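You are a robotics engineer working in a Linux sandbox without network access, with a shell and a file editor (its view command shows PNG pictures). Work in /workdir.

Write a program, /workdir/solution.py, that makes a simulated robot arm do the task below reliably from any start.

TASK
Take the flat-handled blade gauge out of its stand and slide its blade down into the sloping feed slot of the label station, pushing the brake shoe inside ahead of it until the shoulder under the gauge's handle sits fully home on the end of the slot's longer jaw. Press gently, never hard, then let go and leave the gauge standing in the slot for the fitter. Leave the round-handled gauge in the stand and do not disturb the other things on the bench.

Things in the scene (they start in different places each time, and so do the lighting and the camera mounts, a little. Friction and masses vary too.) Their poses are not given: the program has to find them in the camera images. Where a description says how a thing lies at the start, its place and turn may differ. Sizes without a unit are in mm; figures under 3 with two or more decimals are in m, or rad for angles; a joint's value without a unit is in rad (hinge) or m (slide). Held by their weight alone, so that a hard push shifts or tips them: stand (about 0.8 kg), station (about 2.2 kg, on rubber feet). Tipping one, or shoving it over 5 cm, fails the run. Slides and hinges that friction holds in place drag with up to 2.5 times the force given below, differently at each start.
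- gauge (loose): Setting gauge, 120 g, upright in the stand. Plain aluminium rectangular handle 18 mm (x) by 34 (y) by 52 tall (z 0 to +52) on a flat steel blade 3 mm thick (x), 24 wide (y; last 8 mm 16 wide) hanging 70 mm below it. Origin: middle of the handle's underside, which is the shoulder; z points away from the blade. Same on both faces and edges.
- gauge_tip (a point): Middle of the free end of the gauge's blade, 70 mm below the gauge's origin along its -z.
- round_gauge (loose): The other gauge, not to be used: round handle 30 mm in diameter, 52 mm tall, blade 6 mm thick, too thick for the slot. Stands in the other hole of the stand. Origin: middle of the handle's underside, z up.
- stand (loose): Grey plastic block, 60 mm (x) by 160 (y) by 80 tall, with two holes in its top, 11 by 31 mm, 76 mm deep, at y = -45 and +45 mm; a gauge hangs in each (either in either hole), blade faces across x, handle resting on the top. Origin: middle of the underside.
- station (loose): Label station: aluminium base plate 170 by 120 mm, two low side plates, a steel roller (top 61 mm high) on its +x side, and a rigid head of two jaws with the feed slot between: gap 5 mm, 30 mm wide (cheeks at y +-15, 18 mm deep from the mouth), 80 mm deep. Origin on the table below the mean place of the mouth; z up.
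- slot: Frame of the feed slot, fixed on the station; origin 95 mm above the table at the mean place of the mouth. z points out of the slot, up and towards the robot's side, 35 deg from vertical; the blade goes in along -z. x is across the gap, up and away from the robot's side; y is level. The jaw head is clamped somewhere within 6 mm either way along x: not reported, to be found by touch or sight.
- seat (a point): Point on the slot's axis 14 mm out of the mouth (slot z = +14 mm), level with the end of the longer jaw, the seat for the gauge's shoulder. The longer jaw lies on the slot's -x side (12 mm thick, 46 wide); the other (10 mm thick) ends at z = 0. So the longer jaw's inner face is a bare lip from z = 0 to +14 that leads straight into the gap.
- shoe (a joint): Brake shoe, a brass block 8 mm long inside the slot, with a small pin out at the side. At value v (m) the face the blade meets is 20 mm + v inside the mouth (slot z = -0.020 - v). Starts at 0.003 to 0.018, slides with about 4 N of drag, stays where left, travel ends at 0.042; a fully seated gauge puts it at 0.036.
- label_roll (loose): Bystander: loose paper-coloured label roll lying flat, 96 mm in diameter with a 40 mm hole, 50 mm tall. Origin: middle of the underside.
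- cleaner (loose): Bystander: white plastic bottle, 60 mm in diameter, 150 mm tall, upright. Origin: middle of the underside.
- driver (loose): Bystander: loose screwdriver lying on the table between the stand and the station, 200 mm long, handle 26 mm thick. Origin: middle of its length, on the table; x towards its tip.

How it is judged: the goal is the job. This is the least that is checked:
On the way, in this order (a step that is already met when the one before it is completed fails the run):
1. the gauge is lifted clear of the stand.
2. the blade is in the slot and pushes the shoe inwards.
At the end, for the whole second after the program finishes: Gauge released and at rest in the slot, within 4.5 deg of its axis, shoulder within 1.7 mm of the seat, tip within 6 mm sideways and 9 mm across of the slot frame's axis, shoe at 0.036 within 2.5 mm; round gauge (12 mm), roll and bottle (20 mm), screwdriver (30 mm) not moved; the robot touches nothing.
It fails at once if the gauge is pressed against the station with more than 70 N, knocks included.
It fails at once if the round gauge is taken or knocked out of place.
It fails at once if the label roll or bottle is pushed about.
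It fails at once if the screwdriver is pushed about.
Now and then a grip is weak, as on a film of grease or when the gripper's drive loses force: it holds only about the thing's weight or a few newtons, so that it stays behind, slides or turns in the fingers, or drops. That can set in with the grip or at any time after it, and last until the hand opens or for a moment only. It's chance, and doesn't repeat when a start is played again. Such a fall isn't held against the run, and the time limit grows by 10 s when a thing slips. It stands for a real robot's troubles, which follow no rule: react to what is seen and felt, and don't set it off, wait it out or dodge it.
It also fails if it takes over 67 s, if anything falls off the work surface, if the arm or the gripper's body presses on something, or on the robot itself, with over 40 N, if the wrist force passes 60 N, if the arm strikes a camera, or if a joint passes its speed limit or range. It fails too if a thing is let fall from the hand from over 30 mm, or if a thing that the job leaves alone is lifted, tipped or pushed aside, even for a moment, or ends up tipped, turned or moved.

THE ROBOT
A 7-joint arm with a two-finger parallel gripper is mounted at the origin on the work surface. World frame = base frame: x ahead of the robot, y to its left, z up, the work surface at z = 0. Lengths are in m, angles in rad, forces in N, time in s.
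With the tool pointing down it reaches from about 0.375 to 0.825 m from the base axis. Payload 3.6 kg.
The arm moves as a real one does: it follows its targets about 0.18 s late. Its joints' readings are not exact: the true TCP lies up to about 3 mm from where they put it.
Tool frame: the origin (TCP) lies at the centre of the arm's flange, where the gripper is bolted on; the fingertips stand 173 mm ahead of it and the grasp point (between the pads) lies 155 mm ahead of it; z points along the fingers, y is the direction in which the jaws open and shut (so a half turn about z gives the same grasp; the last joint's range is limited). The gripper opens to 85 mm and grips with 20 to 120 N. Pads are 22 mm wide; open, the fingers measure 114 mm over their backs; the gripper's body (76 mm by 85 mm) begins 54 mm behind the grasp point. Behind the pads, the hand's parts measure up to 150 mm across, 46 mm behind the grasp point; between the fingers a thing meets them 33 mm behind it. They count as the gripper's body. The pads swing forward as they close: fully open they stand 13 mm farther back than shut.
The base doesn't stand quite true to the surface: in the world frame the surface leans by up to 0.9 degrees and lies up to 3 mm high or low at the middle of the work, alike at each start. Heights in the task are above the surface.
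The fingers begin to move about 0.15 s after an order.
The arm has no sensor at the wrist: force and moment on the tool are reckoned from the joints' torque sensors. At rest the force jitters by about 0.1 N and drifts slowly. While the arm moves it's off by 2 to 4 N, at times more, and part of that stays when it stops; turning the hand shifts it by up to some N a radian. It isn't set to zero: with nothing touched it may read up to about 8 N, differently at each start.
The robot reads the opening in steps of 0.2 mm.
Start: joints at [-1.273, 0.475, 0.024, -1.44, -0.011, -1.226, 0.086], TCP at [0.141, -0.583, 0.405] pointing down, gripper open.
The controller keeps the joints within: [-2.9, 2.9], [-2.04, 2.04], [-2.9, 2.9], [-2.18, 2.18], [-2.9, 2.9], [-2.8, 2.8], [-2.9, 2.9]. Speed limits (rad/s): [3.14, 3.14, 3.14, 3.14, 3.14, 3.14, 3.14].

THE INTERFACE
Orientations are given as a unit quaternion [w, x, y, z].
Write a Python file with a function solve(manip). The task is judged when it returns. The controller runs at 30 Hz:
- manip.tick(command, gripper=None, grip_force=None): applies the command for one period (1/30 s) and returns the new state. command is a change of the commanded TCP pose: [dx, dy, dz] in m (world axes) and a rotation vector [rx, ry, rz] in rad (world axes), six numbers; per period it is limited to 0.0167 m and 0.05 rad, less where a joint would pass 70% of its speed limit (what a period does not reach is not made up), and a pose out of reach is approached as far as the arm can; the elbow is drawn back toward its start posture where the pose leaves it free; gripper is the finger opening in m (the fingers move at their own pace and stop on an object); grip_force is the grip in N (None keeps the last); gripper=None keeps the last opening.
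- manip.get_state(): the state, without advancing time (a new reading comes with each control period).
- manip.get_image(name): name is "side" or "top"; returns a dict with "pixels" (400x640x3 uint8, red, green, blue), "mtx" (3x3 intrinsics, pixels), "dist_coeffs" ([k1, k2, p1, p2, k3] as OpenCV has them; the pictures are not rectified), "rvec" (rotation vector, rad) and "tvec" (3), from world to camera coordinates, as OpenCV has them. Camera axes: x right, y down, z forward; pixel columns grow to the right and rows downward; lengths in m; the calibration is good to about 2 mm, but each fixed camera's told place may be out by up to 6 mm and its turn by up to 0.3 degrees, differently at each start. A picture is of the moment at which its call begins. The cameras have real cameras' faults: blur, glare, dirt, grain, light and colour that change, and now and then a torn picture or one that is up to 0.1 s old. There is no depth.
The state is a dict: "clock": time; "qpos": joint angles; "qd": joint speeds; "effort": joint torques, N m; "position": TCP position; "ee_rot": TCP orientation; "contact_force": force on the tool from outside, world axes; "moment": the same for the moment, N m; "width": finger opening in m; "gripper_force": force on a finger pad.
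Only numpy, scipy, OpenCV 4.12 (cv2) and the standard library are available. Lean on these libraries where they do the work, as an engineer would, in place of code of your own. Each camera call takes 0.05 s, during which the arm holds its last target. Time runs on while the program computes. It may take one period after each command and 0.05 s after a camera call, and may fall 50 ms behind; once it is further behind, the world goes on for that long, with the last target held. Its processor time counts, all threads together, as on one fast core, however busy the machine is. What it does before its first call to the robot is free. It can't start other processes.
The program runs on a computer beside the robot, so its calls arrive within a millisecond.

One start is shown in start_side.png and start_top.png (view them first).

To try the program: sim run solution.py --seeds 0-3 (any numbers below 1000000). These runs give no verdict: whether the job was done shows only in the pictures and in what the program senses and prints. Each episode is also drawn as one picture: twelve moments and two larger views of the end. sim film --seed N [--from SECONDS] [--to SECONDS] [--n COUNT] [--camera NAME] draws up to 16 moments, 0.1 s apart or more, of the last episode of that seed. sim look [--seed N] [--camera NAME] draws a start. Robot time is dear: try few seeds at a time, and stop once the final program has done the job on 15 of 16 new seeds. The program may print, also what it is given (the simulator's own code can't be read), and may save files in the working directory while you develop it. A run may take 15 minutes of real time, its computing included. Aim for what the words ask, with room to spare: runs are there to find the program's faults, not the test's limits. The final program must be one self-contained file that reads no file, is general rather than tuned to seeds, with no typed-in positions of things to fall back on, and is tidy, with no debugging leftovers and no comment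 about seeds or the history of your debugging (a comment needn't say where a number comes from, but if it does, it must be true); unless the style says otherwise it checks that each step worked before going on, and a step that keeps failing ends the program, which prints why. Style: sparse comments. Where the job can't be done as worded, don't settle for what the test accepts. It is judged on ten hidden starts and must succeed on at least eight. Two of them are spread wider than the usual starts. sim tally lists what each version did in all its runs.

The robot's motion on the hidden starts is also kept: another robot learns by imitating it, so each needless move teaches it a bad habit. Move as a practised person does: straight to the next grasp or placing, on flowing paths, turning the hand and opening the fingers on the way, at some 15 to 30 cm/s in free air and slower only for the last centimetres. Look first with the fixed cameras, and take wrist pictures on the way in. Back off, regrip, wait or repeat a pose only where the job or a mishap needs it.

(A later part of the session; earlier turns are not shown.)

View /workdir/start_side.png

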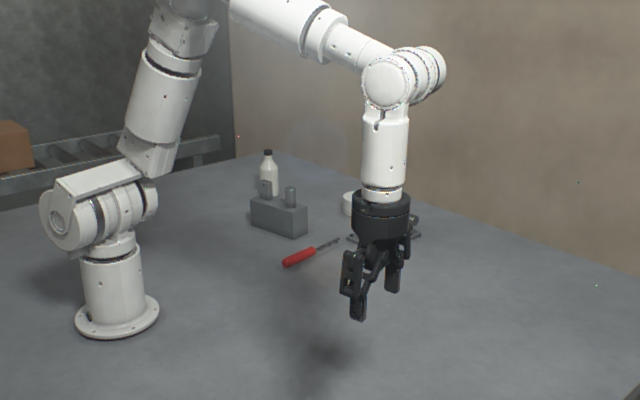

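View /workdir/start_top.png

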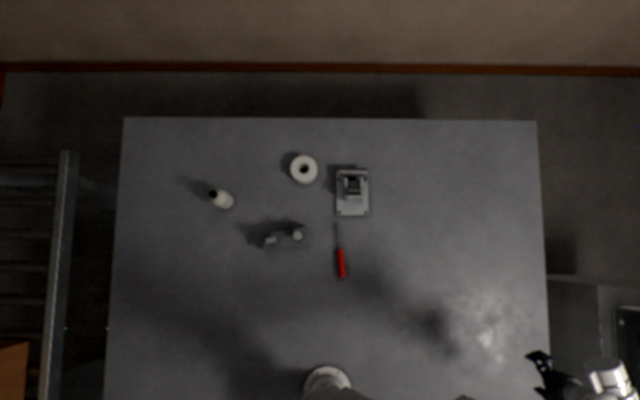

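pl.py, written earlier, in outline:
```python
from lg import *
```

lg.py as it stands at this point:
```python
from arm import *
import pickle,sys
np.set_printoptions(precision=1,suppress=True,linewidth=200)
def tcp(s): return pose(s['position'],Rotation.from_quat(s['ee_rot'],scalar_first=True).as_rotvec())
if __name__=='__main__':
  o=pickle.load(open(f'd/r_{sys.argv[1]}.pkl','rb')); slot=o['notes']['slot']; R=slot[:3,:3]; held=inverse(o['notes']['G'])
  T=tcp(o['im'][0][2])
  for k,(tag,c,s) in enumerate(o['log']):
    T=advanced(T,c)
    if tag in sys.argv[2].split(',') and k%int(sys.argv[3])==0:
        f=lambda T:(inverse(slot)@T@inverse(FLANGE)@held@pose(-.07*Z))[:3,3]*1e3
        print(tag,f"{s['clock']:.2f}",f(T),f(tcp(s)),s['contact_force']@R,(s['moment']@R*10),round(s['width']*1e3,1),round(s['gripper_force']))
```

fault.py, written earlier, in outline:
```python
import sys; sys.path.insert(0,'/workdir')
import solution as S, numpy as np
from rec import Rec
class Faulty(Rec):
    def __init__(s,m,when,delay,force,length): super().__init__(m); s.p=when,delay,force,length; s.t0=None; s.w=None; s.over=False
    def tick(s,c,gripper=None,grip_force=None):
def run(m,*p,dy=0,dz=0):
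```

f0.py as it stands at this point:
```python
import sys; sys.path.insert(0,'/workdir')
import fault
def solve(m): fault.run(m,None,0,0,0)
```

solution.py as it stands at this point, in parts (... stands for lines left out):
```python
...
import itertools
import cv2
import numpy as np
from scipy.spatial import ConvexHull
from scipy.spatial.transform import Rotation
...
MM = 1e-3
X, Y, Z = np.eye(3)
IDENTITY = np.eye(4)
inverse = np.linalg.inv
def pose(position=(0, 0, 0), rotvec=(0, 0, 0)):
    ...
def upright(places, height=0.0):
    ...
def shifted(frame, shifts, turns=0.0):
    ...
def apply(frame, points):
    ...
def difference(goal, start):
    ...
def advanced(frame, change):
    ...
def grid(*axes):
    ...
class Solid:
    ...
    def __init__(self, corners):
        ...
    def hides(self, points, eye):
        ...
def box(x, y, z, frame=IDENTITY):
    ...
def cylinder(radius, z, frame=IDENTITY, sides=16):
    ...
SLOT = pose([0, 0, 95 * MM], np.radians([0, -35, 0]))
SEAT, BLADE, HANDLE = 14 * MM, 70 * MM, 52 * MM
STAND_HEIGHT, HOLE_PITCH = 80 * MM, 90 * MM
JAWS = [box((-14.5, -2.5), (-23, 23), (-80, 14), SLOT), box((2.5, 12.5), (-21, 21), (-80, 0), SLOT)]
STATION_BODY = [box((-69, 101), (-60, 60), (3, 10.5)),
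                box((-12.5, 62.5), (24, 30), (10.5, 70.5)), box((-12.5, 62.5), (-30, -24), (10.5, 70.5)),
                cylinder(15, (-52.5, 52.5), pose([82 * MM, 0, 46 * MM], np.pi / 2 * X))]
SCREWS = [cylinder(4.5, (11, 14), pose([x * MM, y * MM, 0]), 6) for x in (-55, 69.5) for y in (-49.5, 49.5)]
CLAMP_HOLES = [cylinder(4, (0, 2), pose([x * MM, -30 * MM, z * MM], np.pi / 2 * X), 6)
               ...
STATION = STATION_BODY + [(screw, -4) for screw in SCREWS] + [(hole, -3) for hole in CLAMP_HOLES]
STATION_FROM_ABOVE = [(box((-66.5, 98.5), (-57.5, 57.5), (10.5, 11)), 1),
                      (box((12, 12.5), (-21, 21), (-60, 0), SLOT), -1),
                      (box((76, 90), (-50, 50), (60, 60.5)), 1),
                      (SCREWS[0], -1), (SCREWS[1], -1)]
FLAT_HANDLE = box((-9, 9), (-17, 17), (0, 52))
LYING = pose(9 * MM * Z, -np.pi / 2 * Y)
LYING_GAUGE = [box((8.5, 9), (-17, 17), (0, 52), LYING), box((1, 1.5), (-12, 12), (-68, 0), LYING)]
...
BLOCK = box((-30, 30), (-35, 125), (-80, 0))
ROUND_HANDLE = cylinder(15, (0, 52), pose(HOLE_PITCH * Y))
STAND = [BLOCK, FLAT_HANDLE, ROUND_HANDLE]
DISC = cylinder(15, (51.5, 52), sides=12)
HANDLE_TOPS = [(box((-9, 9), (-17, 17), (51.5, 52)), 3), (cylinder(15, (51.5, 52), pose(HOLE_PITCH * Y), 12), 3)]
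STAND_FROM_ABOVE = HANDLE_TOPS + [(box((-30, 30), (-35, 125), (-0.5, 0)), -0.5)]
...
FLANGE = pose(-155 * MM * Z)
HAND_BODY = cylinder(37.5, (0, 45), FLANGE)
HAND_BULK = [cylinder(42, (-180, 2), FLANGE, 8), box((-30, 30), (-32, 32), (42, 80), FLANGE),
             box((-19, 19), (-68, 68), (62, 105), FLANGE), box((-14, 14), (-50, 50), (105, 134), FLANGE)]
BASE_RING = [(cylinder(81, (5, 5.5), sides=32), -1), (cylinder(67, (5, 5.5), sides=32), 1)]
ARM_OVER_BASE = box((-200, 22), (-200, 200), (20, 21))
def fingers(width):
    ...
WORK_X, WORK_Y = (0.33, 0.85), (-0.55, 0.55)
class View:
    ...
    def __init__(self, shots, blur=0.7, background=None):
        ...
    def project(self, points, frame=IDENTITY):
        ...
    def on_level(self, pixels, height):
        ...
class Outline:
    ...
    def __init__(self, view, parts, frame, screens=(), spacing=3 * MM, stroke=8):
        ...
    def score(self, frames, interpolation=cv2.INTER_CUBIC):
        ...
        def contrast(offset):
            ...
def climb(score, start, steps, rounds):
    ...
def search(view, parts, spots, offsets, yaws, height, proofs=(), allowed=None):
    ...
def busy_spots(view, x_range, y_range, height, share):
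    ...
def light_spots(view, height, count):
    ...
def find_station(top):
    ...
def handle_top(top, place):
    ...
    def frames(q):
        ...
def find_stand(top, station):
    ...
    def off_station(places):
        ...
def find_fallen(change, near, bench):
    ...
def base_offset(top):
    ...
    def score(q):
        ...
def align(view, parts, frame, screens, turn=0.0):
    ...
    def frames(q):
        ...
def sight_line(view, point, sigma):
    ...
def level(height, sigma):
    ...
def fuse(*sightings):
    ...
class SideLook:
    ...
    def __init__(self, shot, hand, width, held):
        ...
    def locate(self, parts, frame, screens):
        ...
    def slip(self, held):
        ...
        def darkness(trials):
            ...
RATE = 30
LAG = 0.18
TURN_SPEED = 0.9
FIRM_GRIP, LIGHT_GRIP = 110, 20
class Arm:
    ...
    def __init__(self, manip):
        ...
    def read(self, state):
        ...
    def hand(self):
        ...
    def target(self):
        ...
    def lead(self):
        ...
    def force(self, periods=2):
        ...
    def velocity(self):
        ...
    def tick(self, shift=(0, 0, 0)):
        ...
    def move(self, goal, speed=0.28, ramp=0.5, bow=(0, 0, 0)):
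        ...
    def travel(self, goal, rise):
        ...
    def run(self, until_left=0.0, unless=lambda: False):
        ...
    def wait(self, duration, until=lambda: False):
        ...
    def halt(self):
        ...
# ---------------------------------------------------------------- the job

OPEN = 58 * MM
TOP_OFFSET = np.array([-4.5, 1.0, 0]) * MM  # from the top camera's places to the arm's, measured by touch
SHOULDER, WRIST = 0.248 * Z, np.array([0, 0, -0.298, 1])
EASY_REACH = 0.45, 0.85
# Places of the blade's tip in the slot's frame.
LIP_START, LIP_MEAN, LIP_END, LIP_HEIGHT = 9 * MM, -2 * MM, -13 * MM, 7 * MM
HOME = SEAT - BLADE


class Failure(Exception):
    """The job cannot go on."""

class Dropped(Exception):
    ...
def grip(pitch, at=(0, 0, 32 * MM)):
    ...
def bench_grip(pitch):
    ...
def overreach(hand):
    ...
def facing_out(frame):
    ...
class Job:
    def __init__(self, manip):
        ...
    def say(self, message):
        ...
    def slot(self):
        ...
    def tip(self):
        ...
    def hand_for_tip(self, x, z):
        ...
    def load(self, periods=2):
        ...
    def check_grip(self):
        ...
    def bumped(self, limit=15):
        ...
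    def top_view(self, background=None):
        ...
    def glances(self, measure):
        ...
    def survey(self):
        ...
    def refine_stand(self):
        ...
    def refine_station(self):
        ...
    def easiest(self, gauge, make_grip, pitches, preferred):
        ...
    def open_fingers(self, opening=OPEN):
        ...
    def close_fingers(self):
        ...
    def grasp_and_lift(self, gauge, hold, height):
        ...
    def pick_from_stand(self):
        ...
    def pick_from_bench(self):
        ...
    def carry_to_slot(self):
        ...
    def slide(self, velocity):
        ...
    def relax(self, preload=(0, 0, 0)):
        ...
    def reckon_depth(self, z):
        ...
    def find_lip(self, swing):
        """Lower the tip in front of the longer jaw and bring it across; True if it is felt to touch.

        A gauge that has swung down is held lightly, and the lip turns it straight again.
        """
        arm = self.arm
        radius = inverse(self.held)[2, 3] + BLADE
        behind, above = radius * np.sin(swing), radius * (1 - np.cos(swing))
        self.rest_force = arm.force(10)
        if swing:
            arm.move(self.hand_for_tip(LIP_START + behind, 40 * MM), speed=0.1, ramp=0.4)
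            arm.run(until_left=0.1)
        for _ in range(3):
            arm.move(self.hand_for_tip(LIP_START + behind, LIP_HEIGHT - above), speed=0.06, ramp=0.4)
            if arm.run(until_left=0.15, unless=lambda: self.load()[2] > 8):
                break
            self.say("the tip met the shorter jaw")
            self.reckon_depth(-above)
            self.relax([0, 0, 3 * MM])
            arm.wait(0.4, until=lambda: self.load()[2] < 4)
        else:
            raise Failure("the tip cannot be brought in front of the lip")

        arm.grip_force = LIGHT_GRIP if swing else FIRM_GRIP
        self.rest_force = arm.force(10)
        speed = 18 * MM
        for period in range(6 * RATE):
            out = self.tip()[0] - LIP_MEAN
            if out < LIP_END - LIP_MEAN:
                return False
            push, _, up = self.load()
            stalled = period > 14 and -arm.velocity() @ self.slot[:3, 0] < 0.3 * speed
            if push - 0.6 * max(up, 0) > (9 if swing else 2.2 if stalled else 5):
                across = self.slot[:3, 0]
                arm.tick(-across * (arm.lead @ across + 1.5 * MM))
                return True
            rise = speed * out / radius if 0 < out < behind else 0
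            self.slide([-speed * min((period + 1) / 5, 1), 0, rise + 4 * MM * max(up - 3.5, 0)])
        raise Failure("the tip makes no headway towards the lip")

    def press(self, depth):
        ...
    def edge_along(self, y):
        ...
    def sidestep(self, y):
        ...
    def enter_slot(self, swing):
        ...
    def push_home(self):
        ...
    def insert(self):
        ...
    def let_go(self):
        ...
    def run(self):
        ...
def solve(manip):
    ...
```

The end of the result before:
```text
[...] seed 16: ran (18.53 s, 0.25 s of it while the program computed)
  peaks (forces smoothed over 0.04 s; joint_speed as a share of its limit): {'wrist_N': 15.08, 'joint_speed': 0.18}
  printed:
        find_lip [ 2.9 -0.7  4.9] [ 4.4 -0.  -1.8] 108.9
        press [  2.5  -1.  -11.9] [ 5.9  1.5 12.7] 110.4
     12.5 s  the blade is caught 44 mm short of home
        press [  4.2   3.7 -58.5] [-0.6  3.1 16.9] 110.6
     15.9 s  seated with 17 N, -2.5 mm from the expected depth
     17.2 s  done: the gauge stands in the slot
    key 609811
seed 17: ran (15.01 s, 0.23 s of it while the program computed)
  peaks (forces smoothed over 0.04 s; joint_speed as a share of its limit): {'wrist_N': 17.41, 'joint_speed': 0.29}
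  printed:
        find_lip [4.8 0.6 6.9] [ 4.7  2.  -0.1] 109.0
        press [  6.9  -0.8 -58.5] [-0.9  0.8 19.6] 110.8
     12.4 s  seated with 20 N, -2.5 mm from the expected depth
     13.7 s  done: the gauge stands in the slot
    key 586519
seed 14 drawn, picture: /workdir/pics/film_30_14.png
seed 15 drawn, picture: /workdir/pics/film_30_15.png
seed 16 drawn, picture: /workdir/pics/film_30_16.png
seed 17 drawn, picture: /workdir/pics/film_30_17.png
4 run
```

```bash
cd /workdir; cat > t16.py <<'E'
from pl import *
ims=[]
for key in sys.argv[1:]:
    o=pickle.load(open(f'd/r_{key}.pkl','rb')); N=o['notes']; slot=N['slot']; R=slot[:3,:3]
    L=o['log']; k0=[l[0] for l in L].index('hover'); L=L[k0:]
    t=np.array([l[2]['clock'] for l in L]); tags=[l[0] for l in L]
    F=np.array([l[2]['contact_force'] for l in L]); F-=F[5:25].mean(0); P=np.array([(inverse(slot)@tcp(l[2])@inverse(FLANGE)@N['held']@pose(-.07*Z))[:3,3]*1e3 for l in L])
    ims+=[plot(t,F@R,tags,'F '+key,lim=(-12,30),H=180,W=1500),plot(t,P*[1,1,.2],tags,'tip (z/5)',H=170,lim=(-15,15),W=1500)]
cv2.imwrite('d/a.png',np.vstack(ims))
E
python t16.py 589208 609811 578358; cat > t22.py <<'E'
from solution import *
import pickle,dev
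from lg import tcp
ims=[]
for key in '589208 586519 578358'.split():
    o=pickle.load(open(f'd/r_{key}.pkl','rb')); N=o['notes']; x=[x for x in o['im'] if x[1]=='hover'][-1]
    L=SideLook(x[3],tcp(x[2])@inverse(FLANGE),x[2]['width'],N['held']); st=shifted(N['slot']@inverse(SLOT),L.error); g=L.hand@N['held']
    L.view.pixel=lambda p:np.ravel(L.view.project([p]))
    ims.append(dev.draw(L.view,[(Outline(L.view,STATION+JAWS,st,spacing=.005),st),(Outline(L.view,dev.GAUGE,g,L.screens,spacing=.005),g)],st[:3,3]+[0,0,.12],r=58,z=5))
cv2.imwrite('d/b.png',np.hstack(ims))
E
python t22.py
```

View /workdir/d/a.png

View /workdir/d/b.png

View /workdir/pics/film_30_15.png

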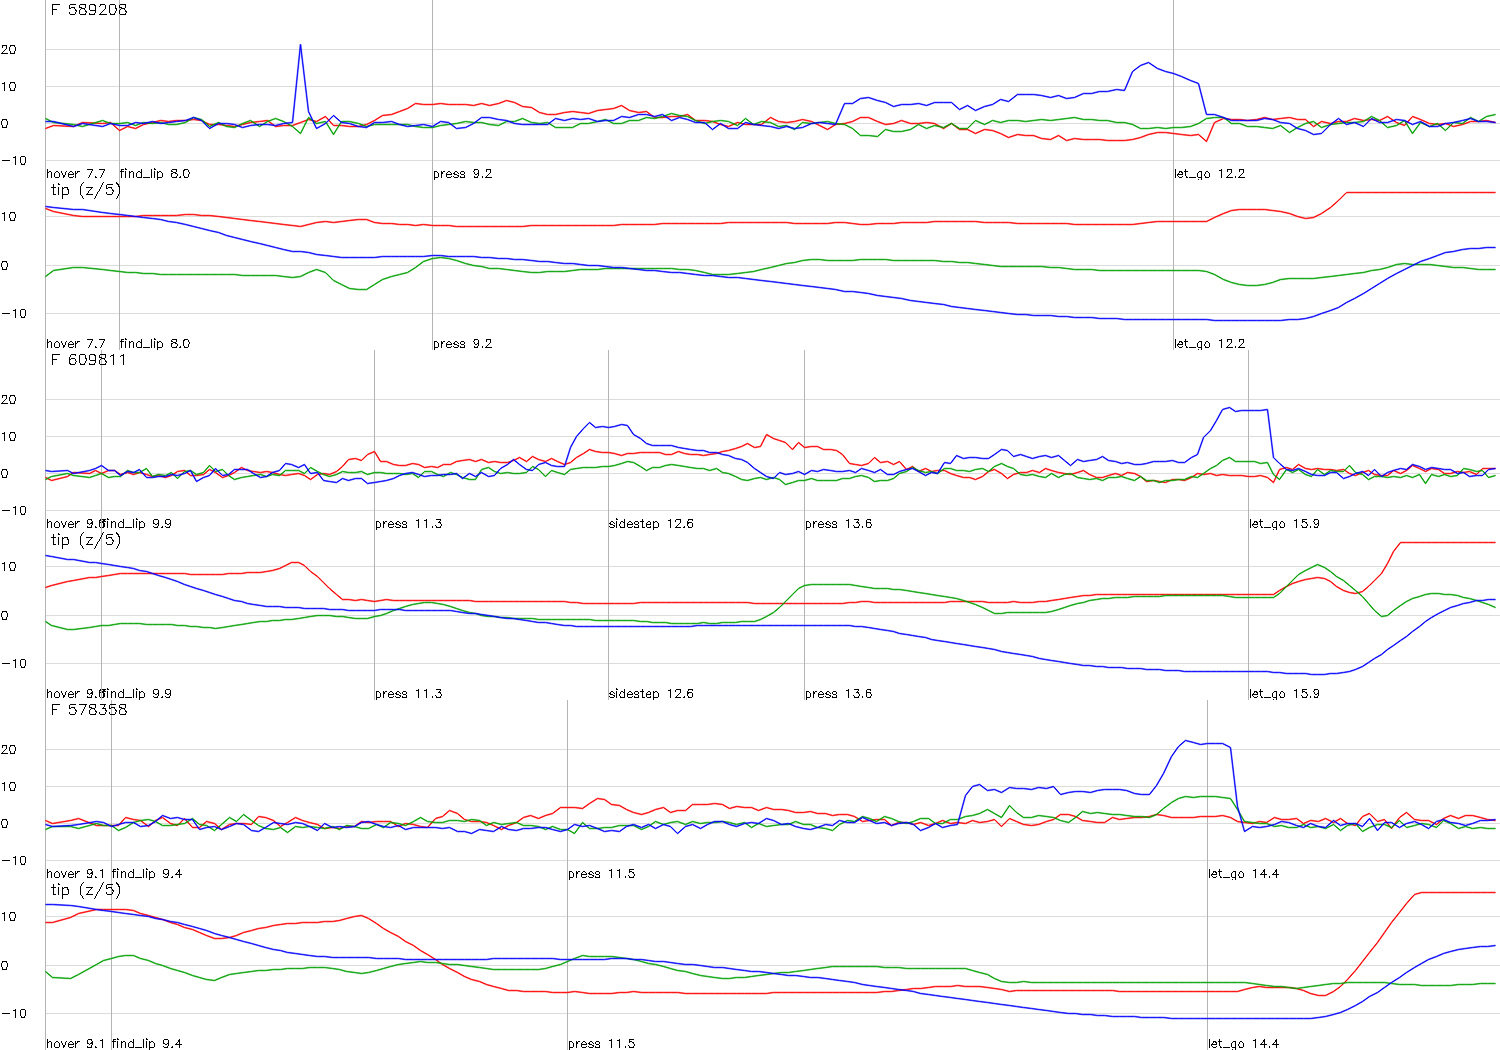

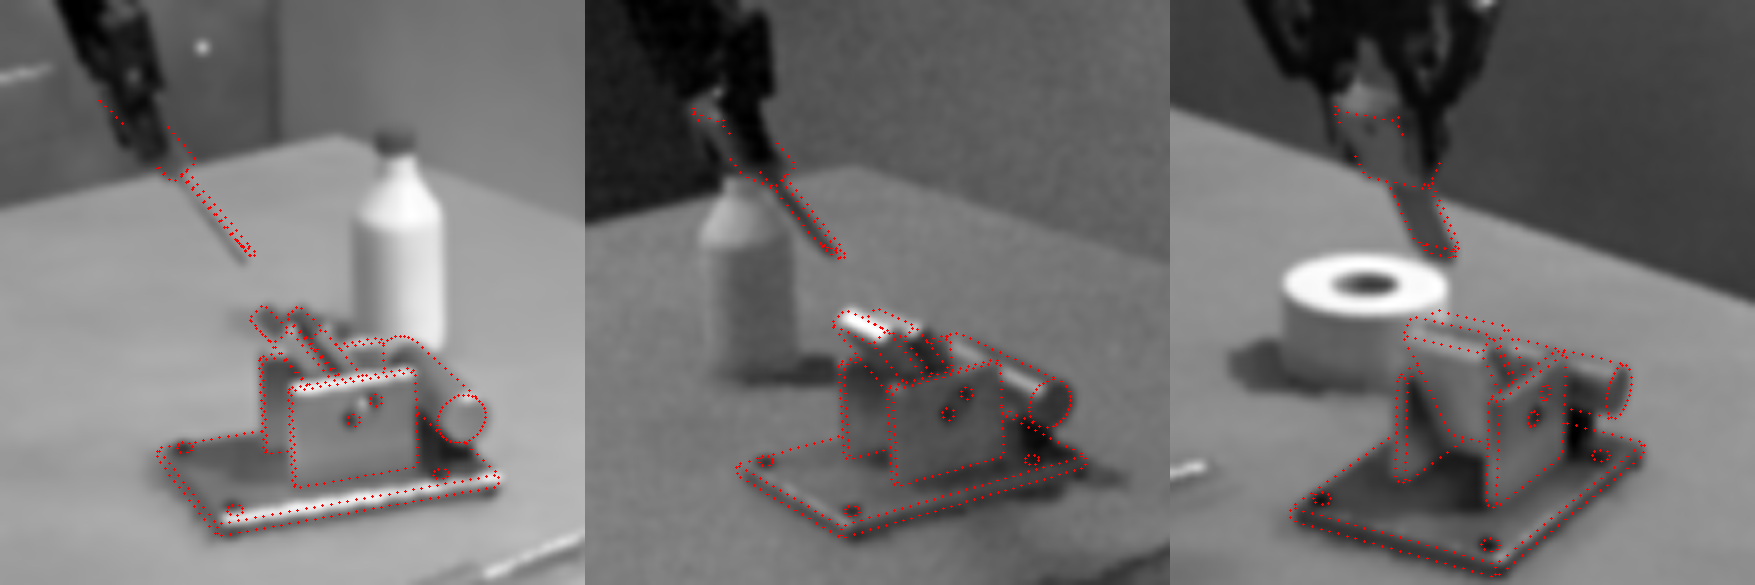

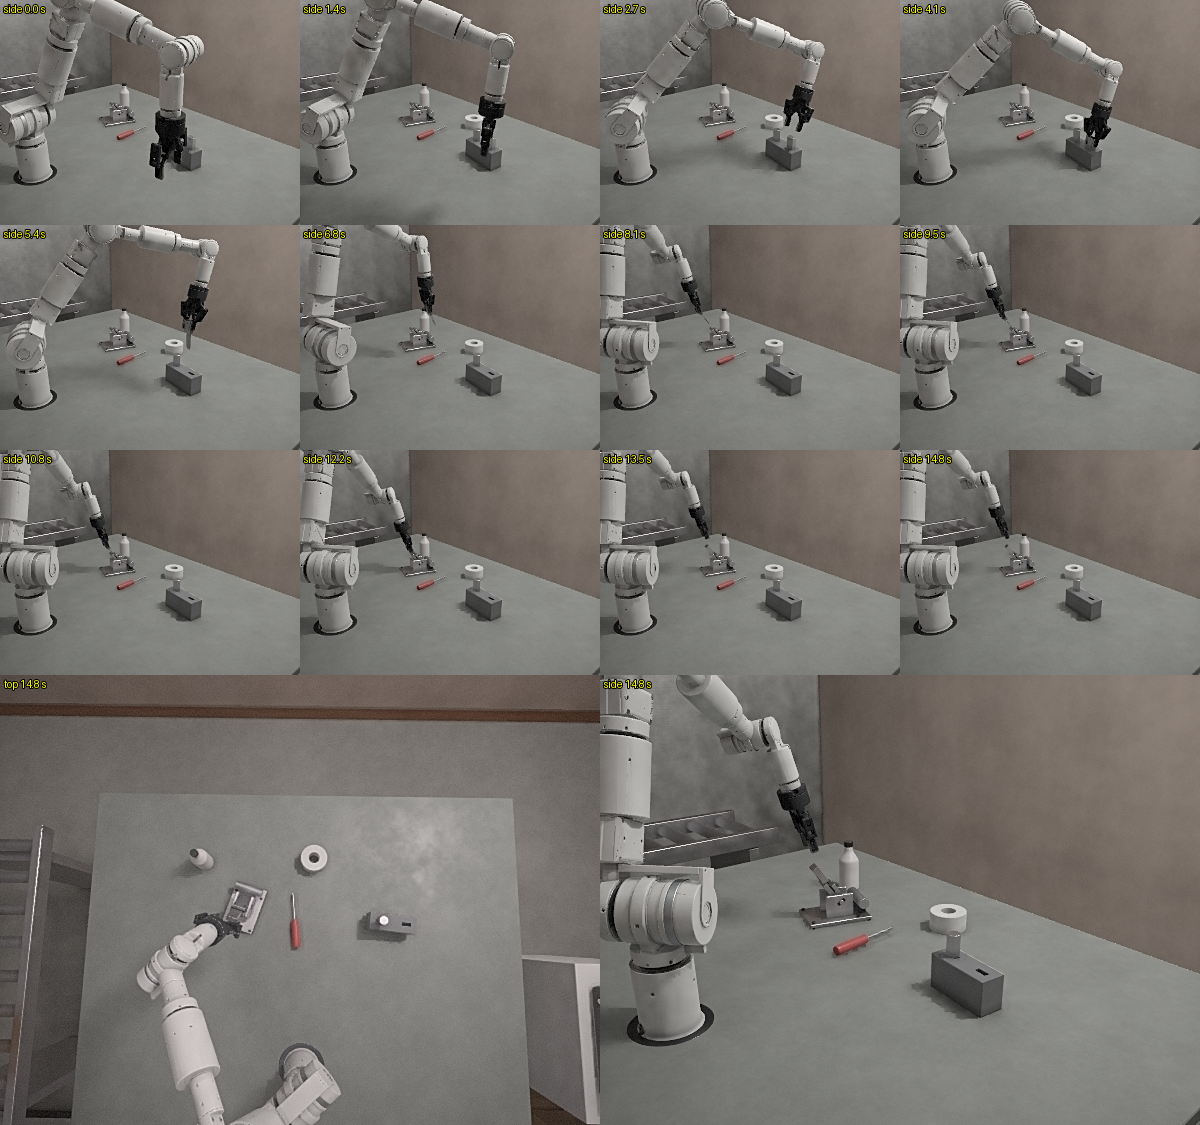

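```bash
cd /workdir; python - <<'E'
s=open('solution.py').read()
s=s.replace("= 9 * MM, -2 * MM, -13 * MM, 7 * MM","= 14 * MM, -1 * MM, -12 * MM, 7 * MM")
s=s.replace('''            if arm.run(until_left=0.15, unless=lambda: self.load()[2] > 8):
                break
''','''            arm.wait(2.0, until=lambda: self.load()[2] > 8 or self.tip()[2] < LIP_HEIGHT - above + 5 * MM)
            if self.load()[2] <= 8:
                break
            arm.halt()
''')
open('solution.py','w').write(s)
E
mk(){ printf "import sys; sys.path.insert(0,'/workdir')\nimport fault\ndef solve(m): fault.run(m,$2)\n" > $1; }
mk fa.py "'grasp_and_lift',.55,.2,99"; mk fb.py "'carry_to_slot',.5,2.,99"; mk fc.py "'press',.5,1.5,99"; mk fd.py "'carry_to_slot',1.0,0,.5"
sim run fa.py --seeds 15 | grep -v drawn; sim run fb.py --seeds 17| grep -v drawn; sim run fc.py --seeds 14| grep -v drawn; sim run fd.py --seeds 13 --film
```

```text
seed 15: ran (9.8 s, 0.32 s of it while the program computed)
  peaks (forces smoothed over 0.04 s; joint_speed as a share of its limit): {'wrist_N': 6.21, 'joint_speed': 0.16}
  printed:
    fault on 4.3
      5.8 s  the gauge is not in the fingers
    fault over 5.8
      8.5 s  stopped: the fallen gauge is not seen lying flat on the bench
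    key 589208
1 run
seed 17: ran (39.58 s, 0.38 s of it while the program computed)
  peaks (forces smoothed over 0.04 s; joint_speed as a share of its limit): {'wrist_N': 41.58, 'joint_speed': 0.31}
  printed:
    fault on 5.7
      7.7 s  the gauge is not in the fingers
    fault over 7.7
     17.5 s  the gauge is not in the fingers
     27.8 s  the gauge is not in the fingers
     38.2 s  the gauge is not in the fingers
     38.3 s  stopped: the gauge was lost again and again
    key 586519
1 run
seed 14: ran (26.24 s, 0.23 s of it while the program computed)
  peaks (forces smoothed over 0.04 s; joint_speed as a share of its limit): {'wrist_N': 17.81, 'joint_speed': 0.24}
  printed:
        find_lip [-4.9 -0.9  6.7] [ 3.3 -0.5 -0. ] 109.0
    fault on 12.1
        press [ -5.9  -2.8 -63.2] [2.1 0.2 7.3] 2.9
     15.3 s  the handle slid in the fingers: gripping again
    fault over 15.3
        press [ -5.8  -3.2 -63.1] [0.4 2.6 0.6] 3.2
     18.4 s  the handle slid in the fingers: gripping again
        press [ -5.6  -2.5 -63. ] [2.9 5.3 2.5] 23.3
     21.4 s  the handle slid in the fingers: gripping again
        press [ -4.8  -2.7 -49.9] [ 4.3  4.1 17.3] 110.8
     23.6 s  seated with 17 N, +6.1 mm from the expected depth
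     24.9 s  done: the gauge stands in the slot
    key 578358
1 run
seed 13: ran (19.47 s, 0.31 s of it while the program computed)
  peaks (forces smoothed over 0.04 s; joint_speed as a share of its limit): {'wrist_N': 21.96, 'joint_speed': 0.32}
  printed:
    fault over 8.3
      9.1 s  the gauge is not in the fingers
     18.2 s  stopped: the fingers cannot get down beside the fallen gauge
    key 598674
seed 13 drawn, picture: /workdir/pics/film_34_13.png
1 run
```

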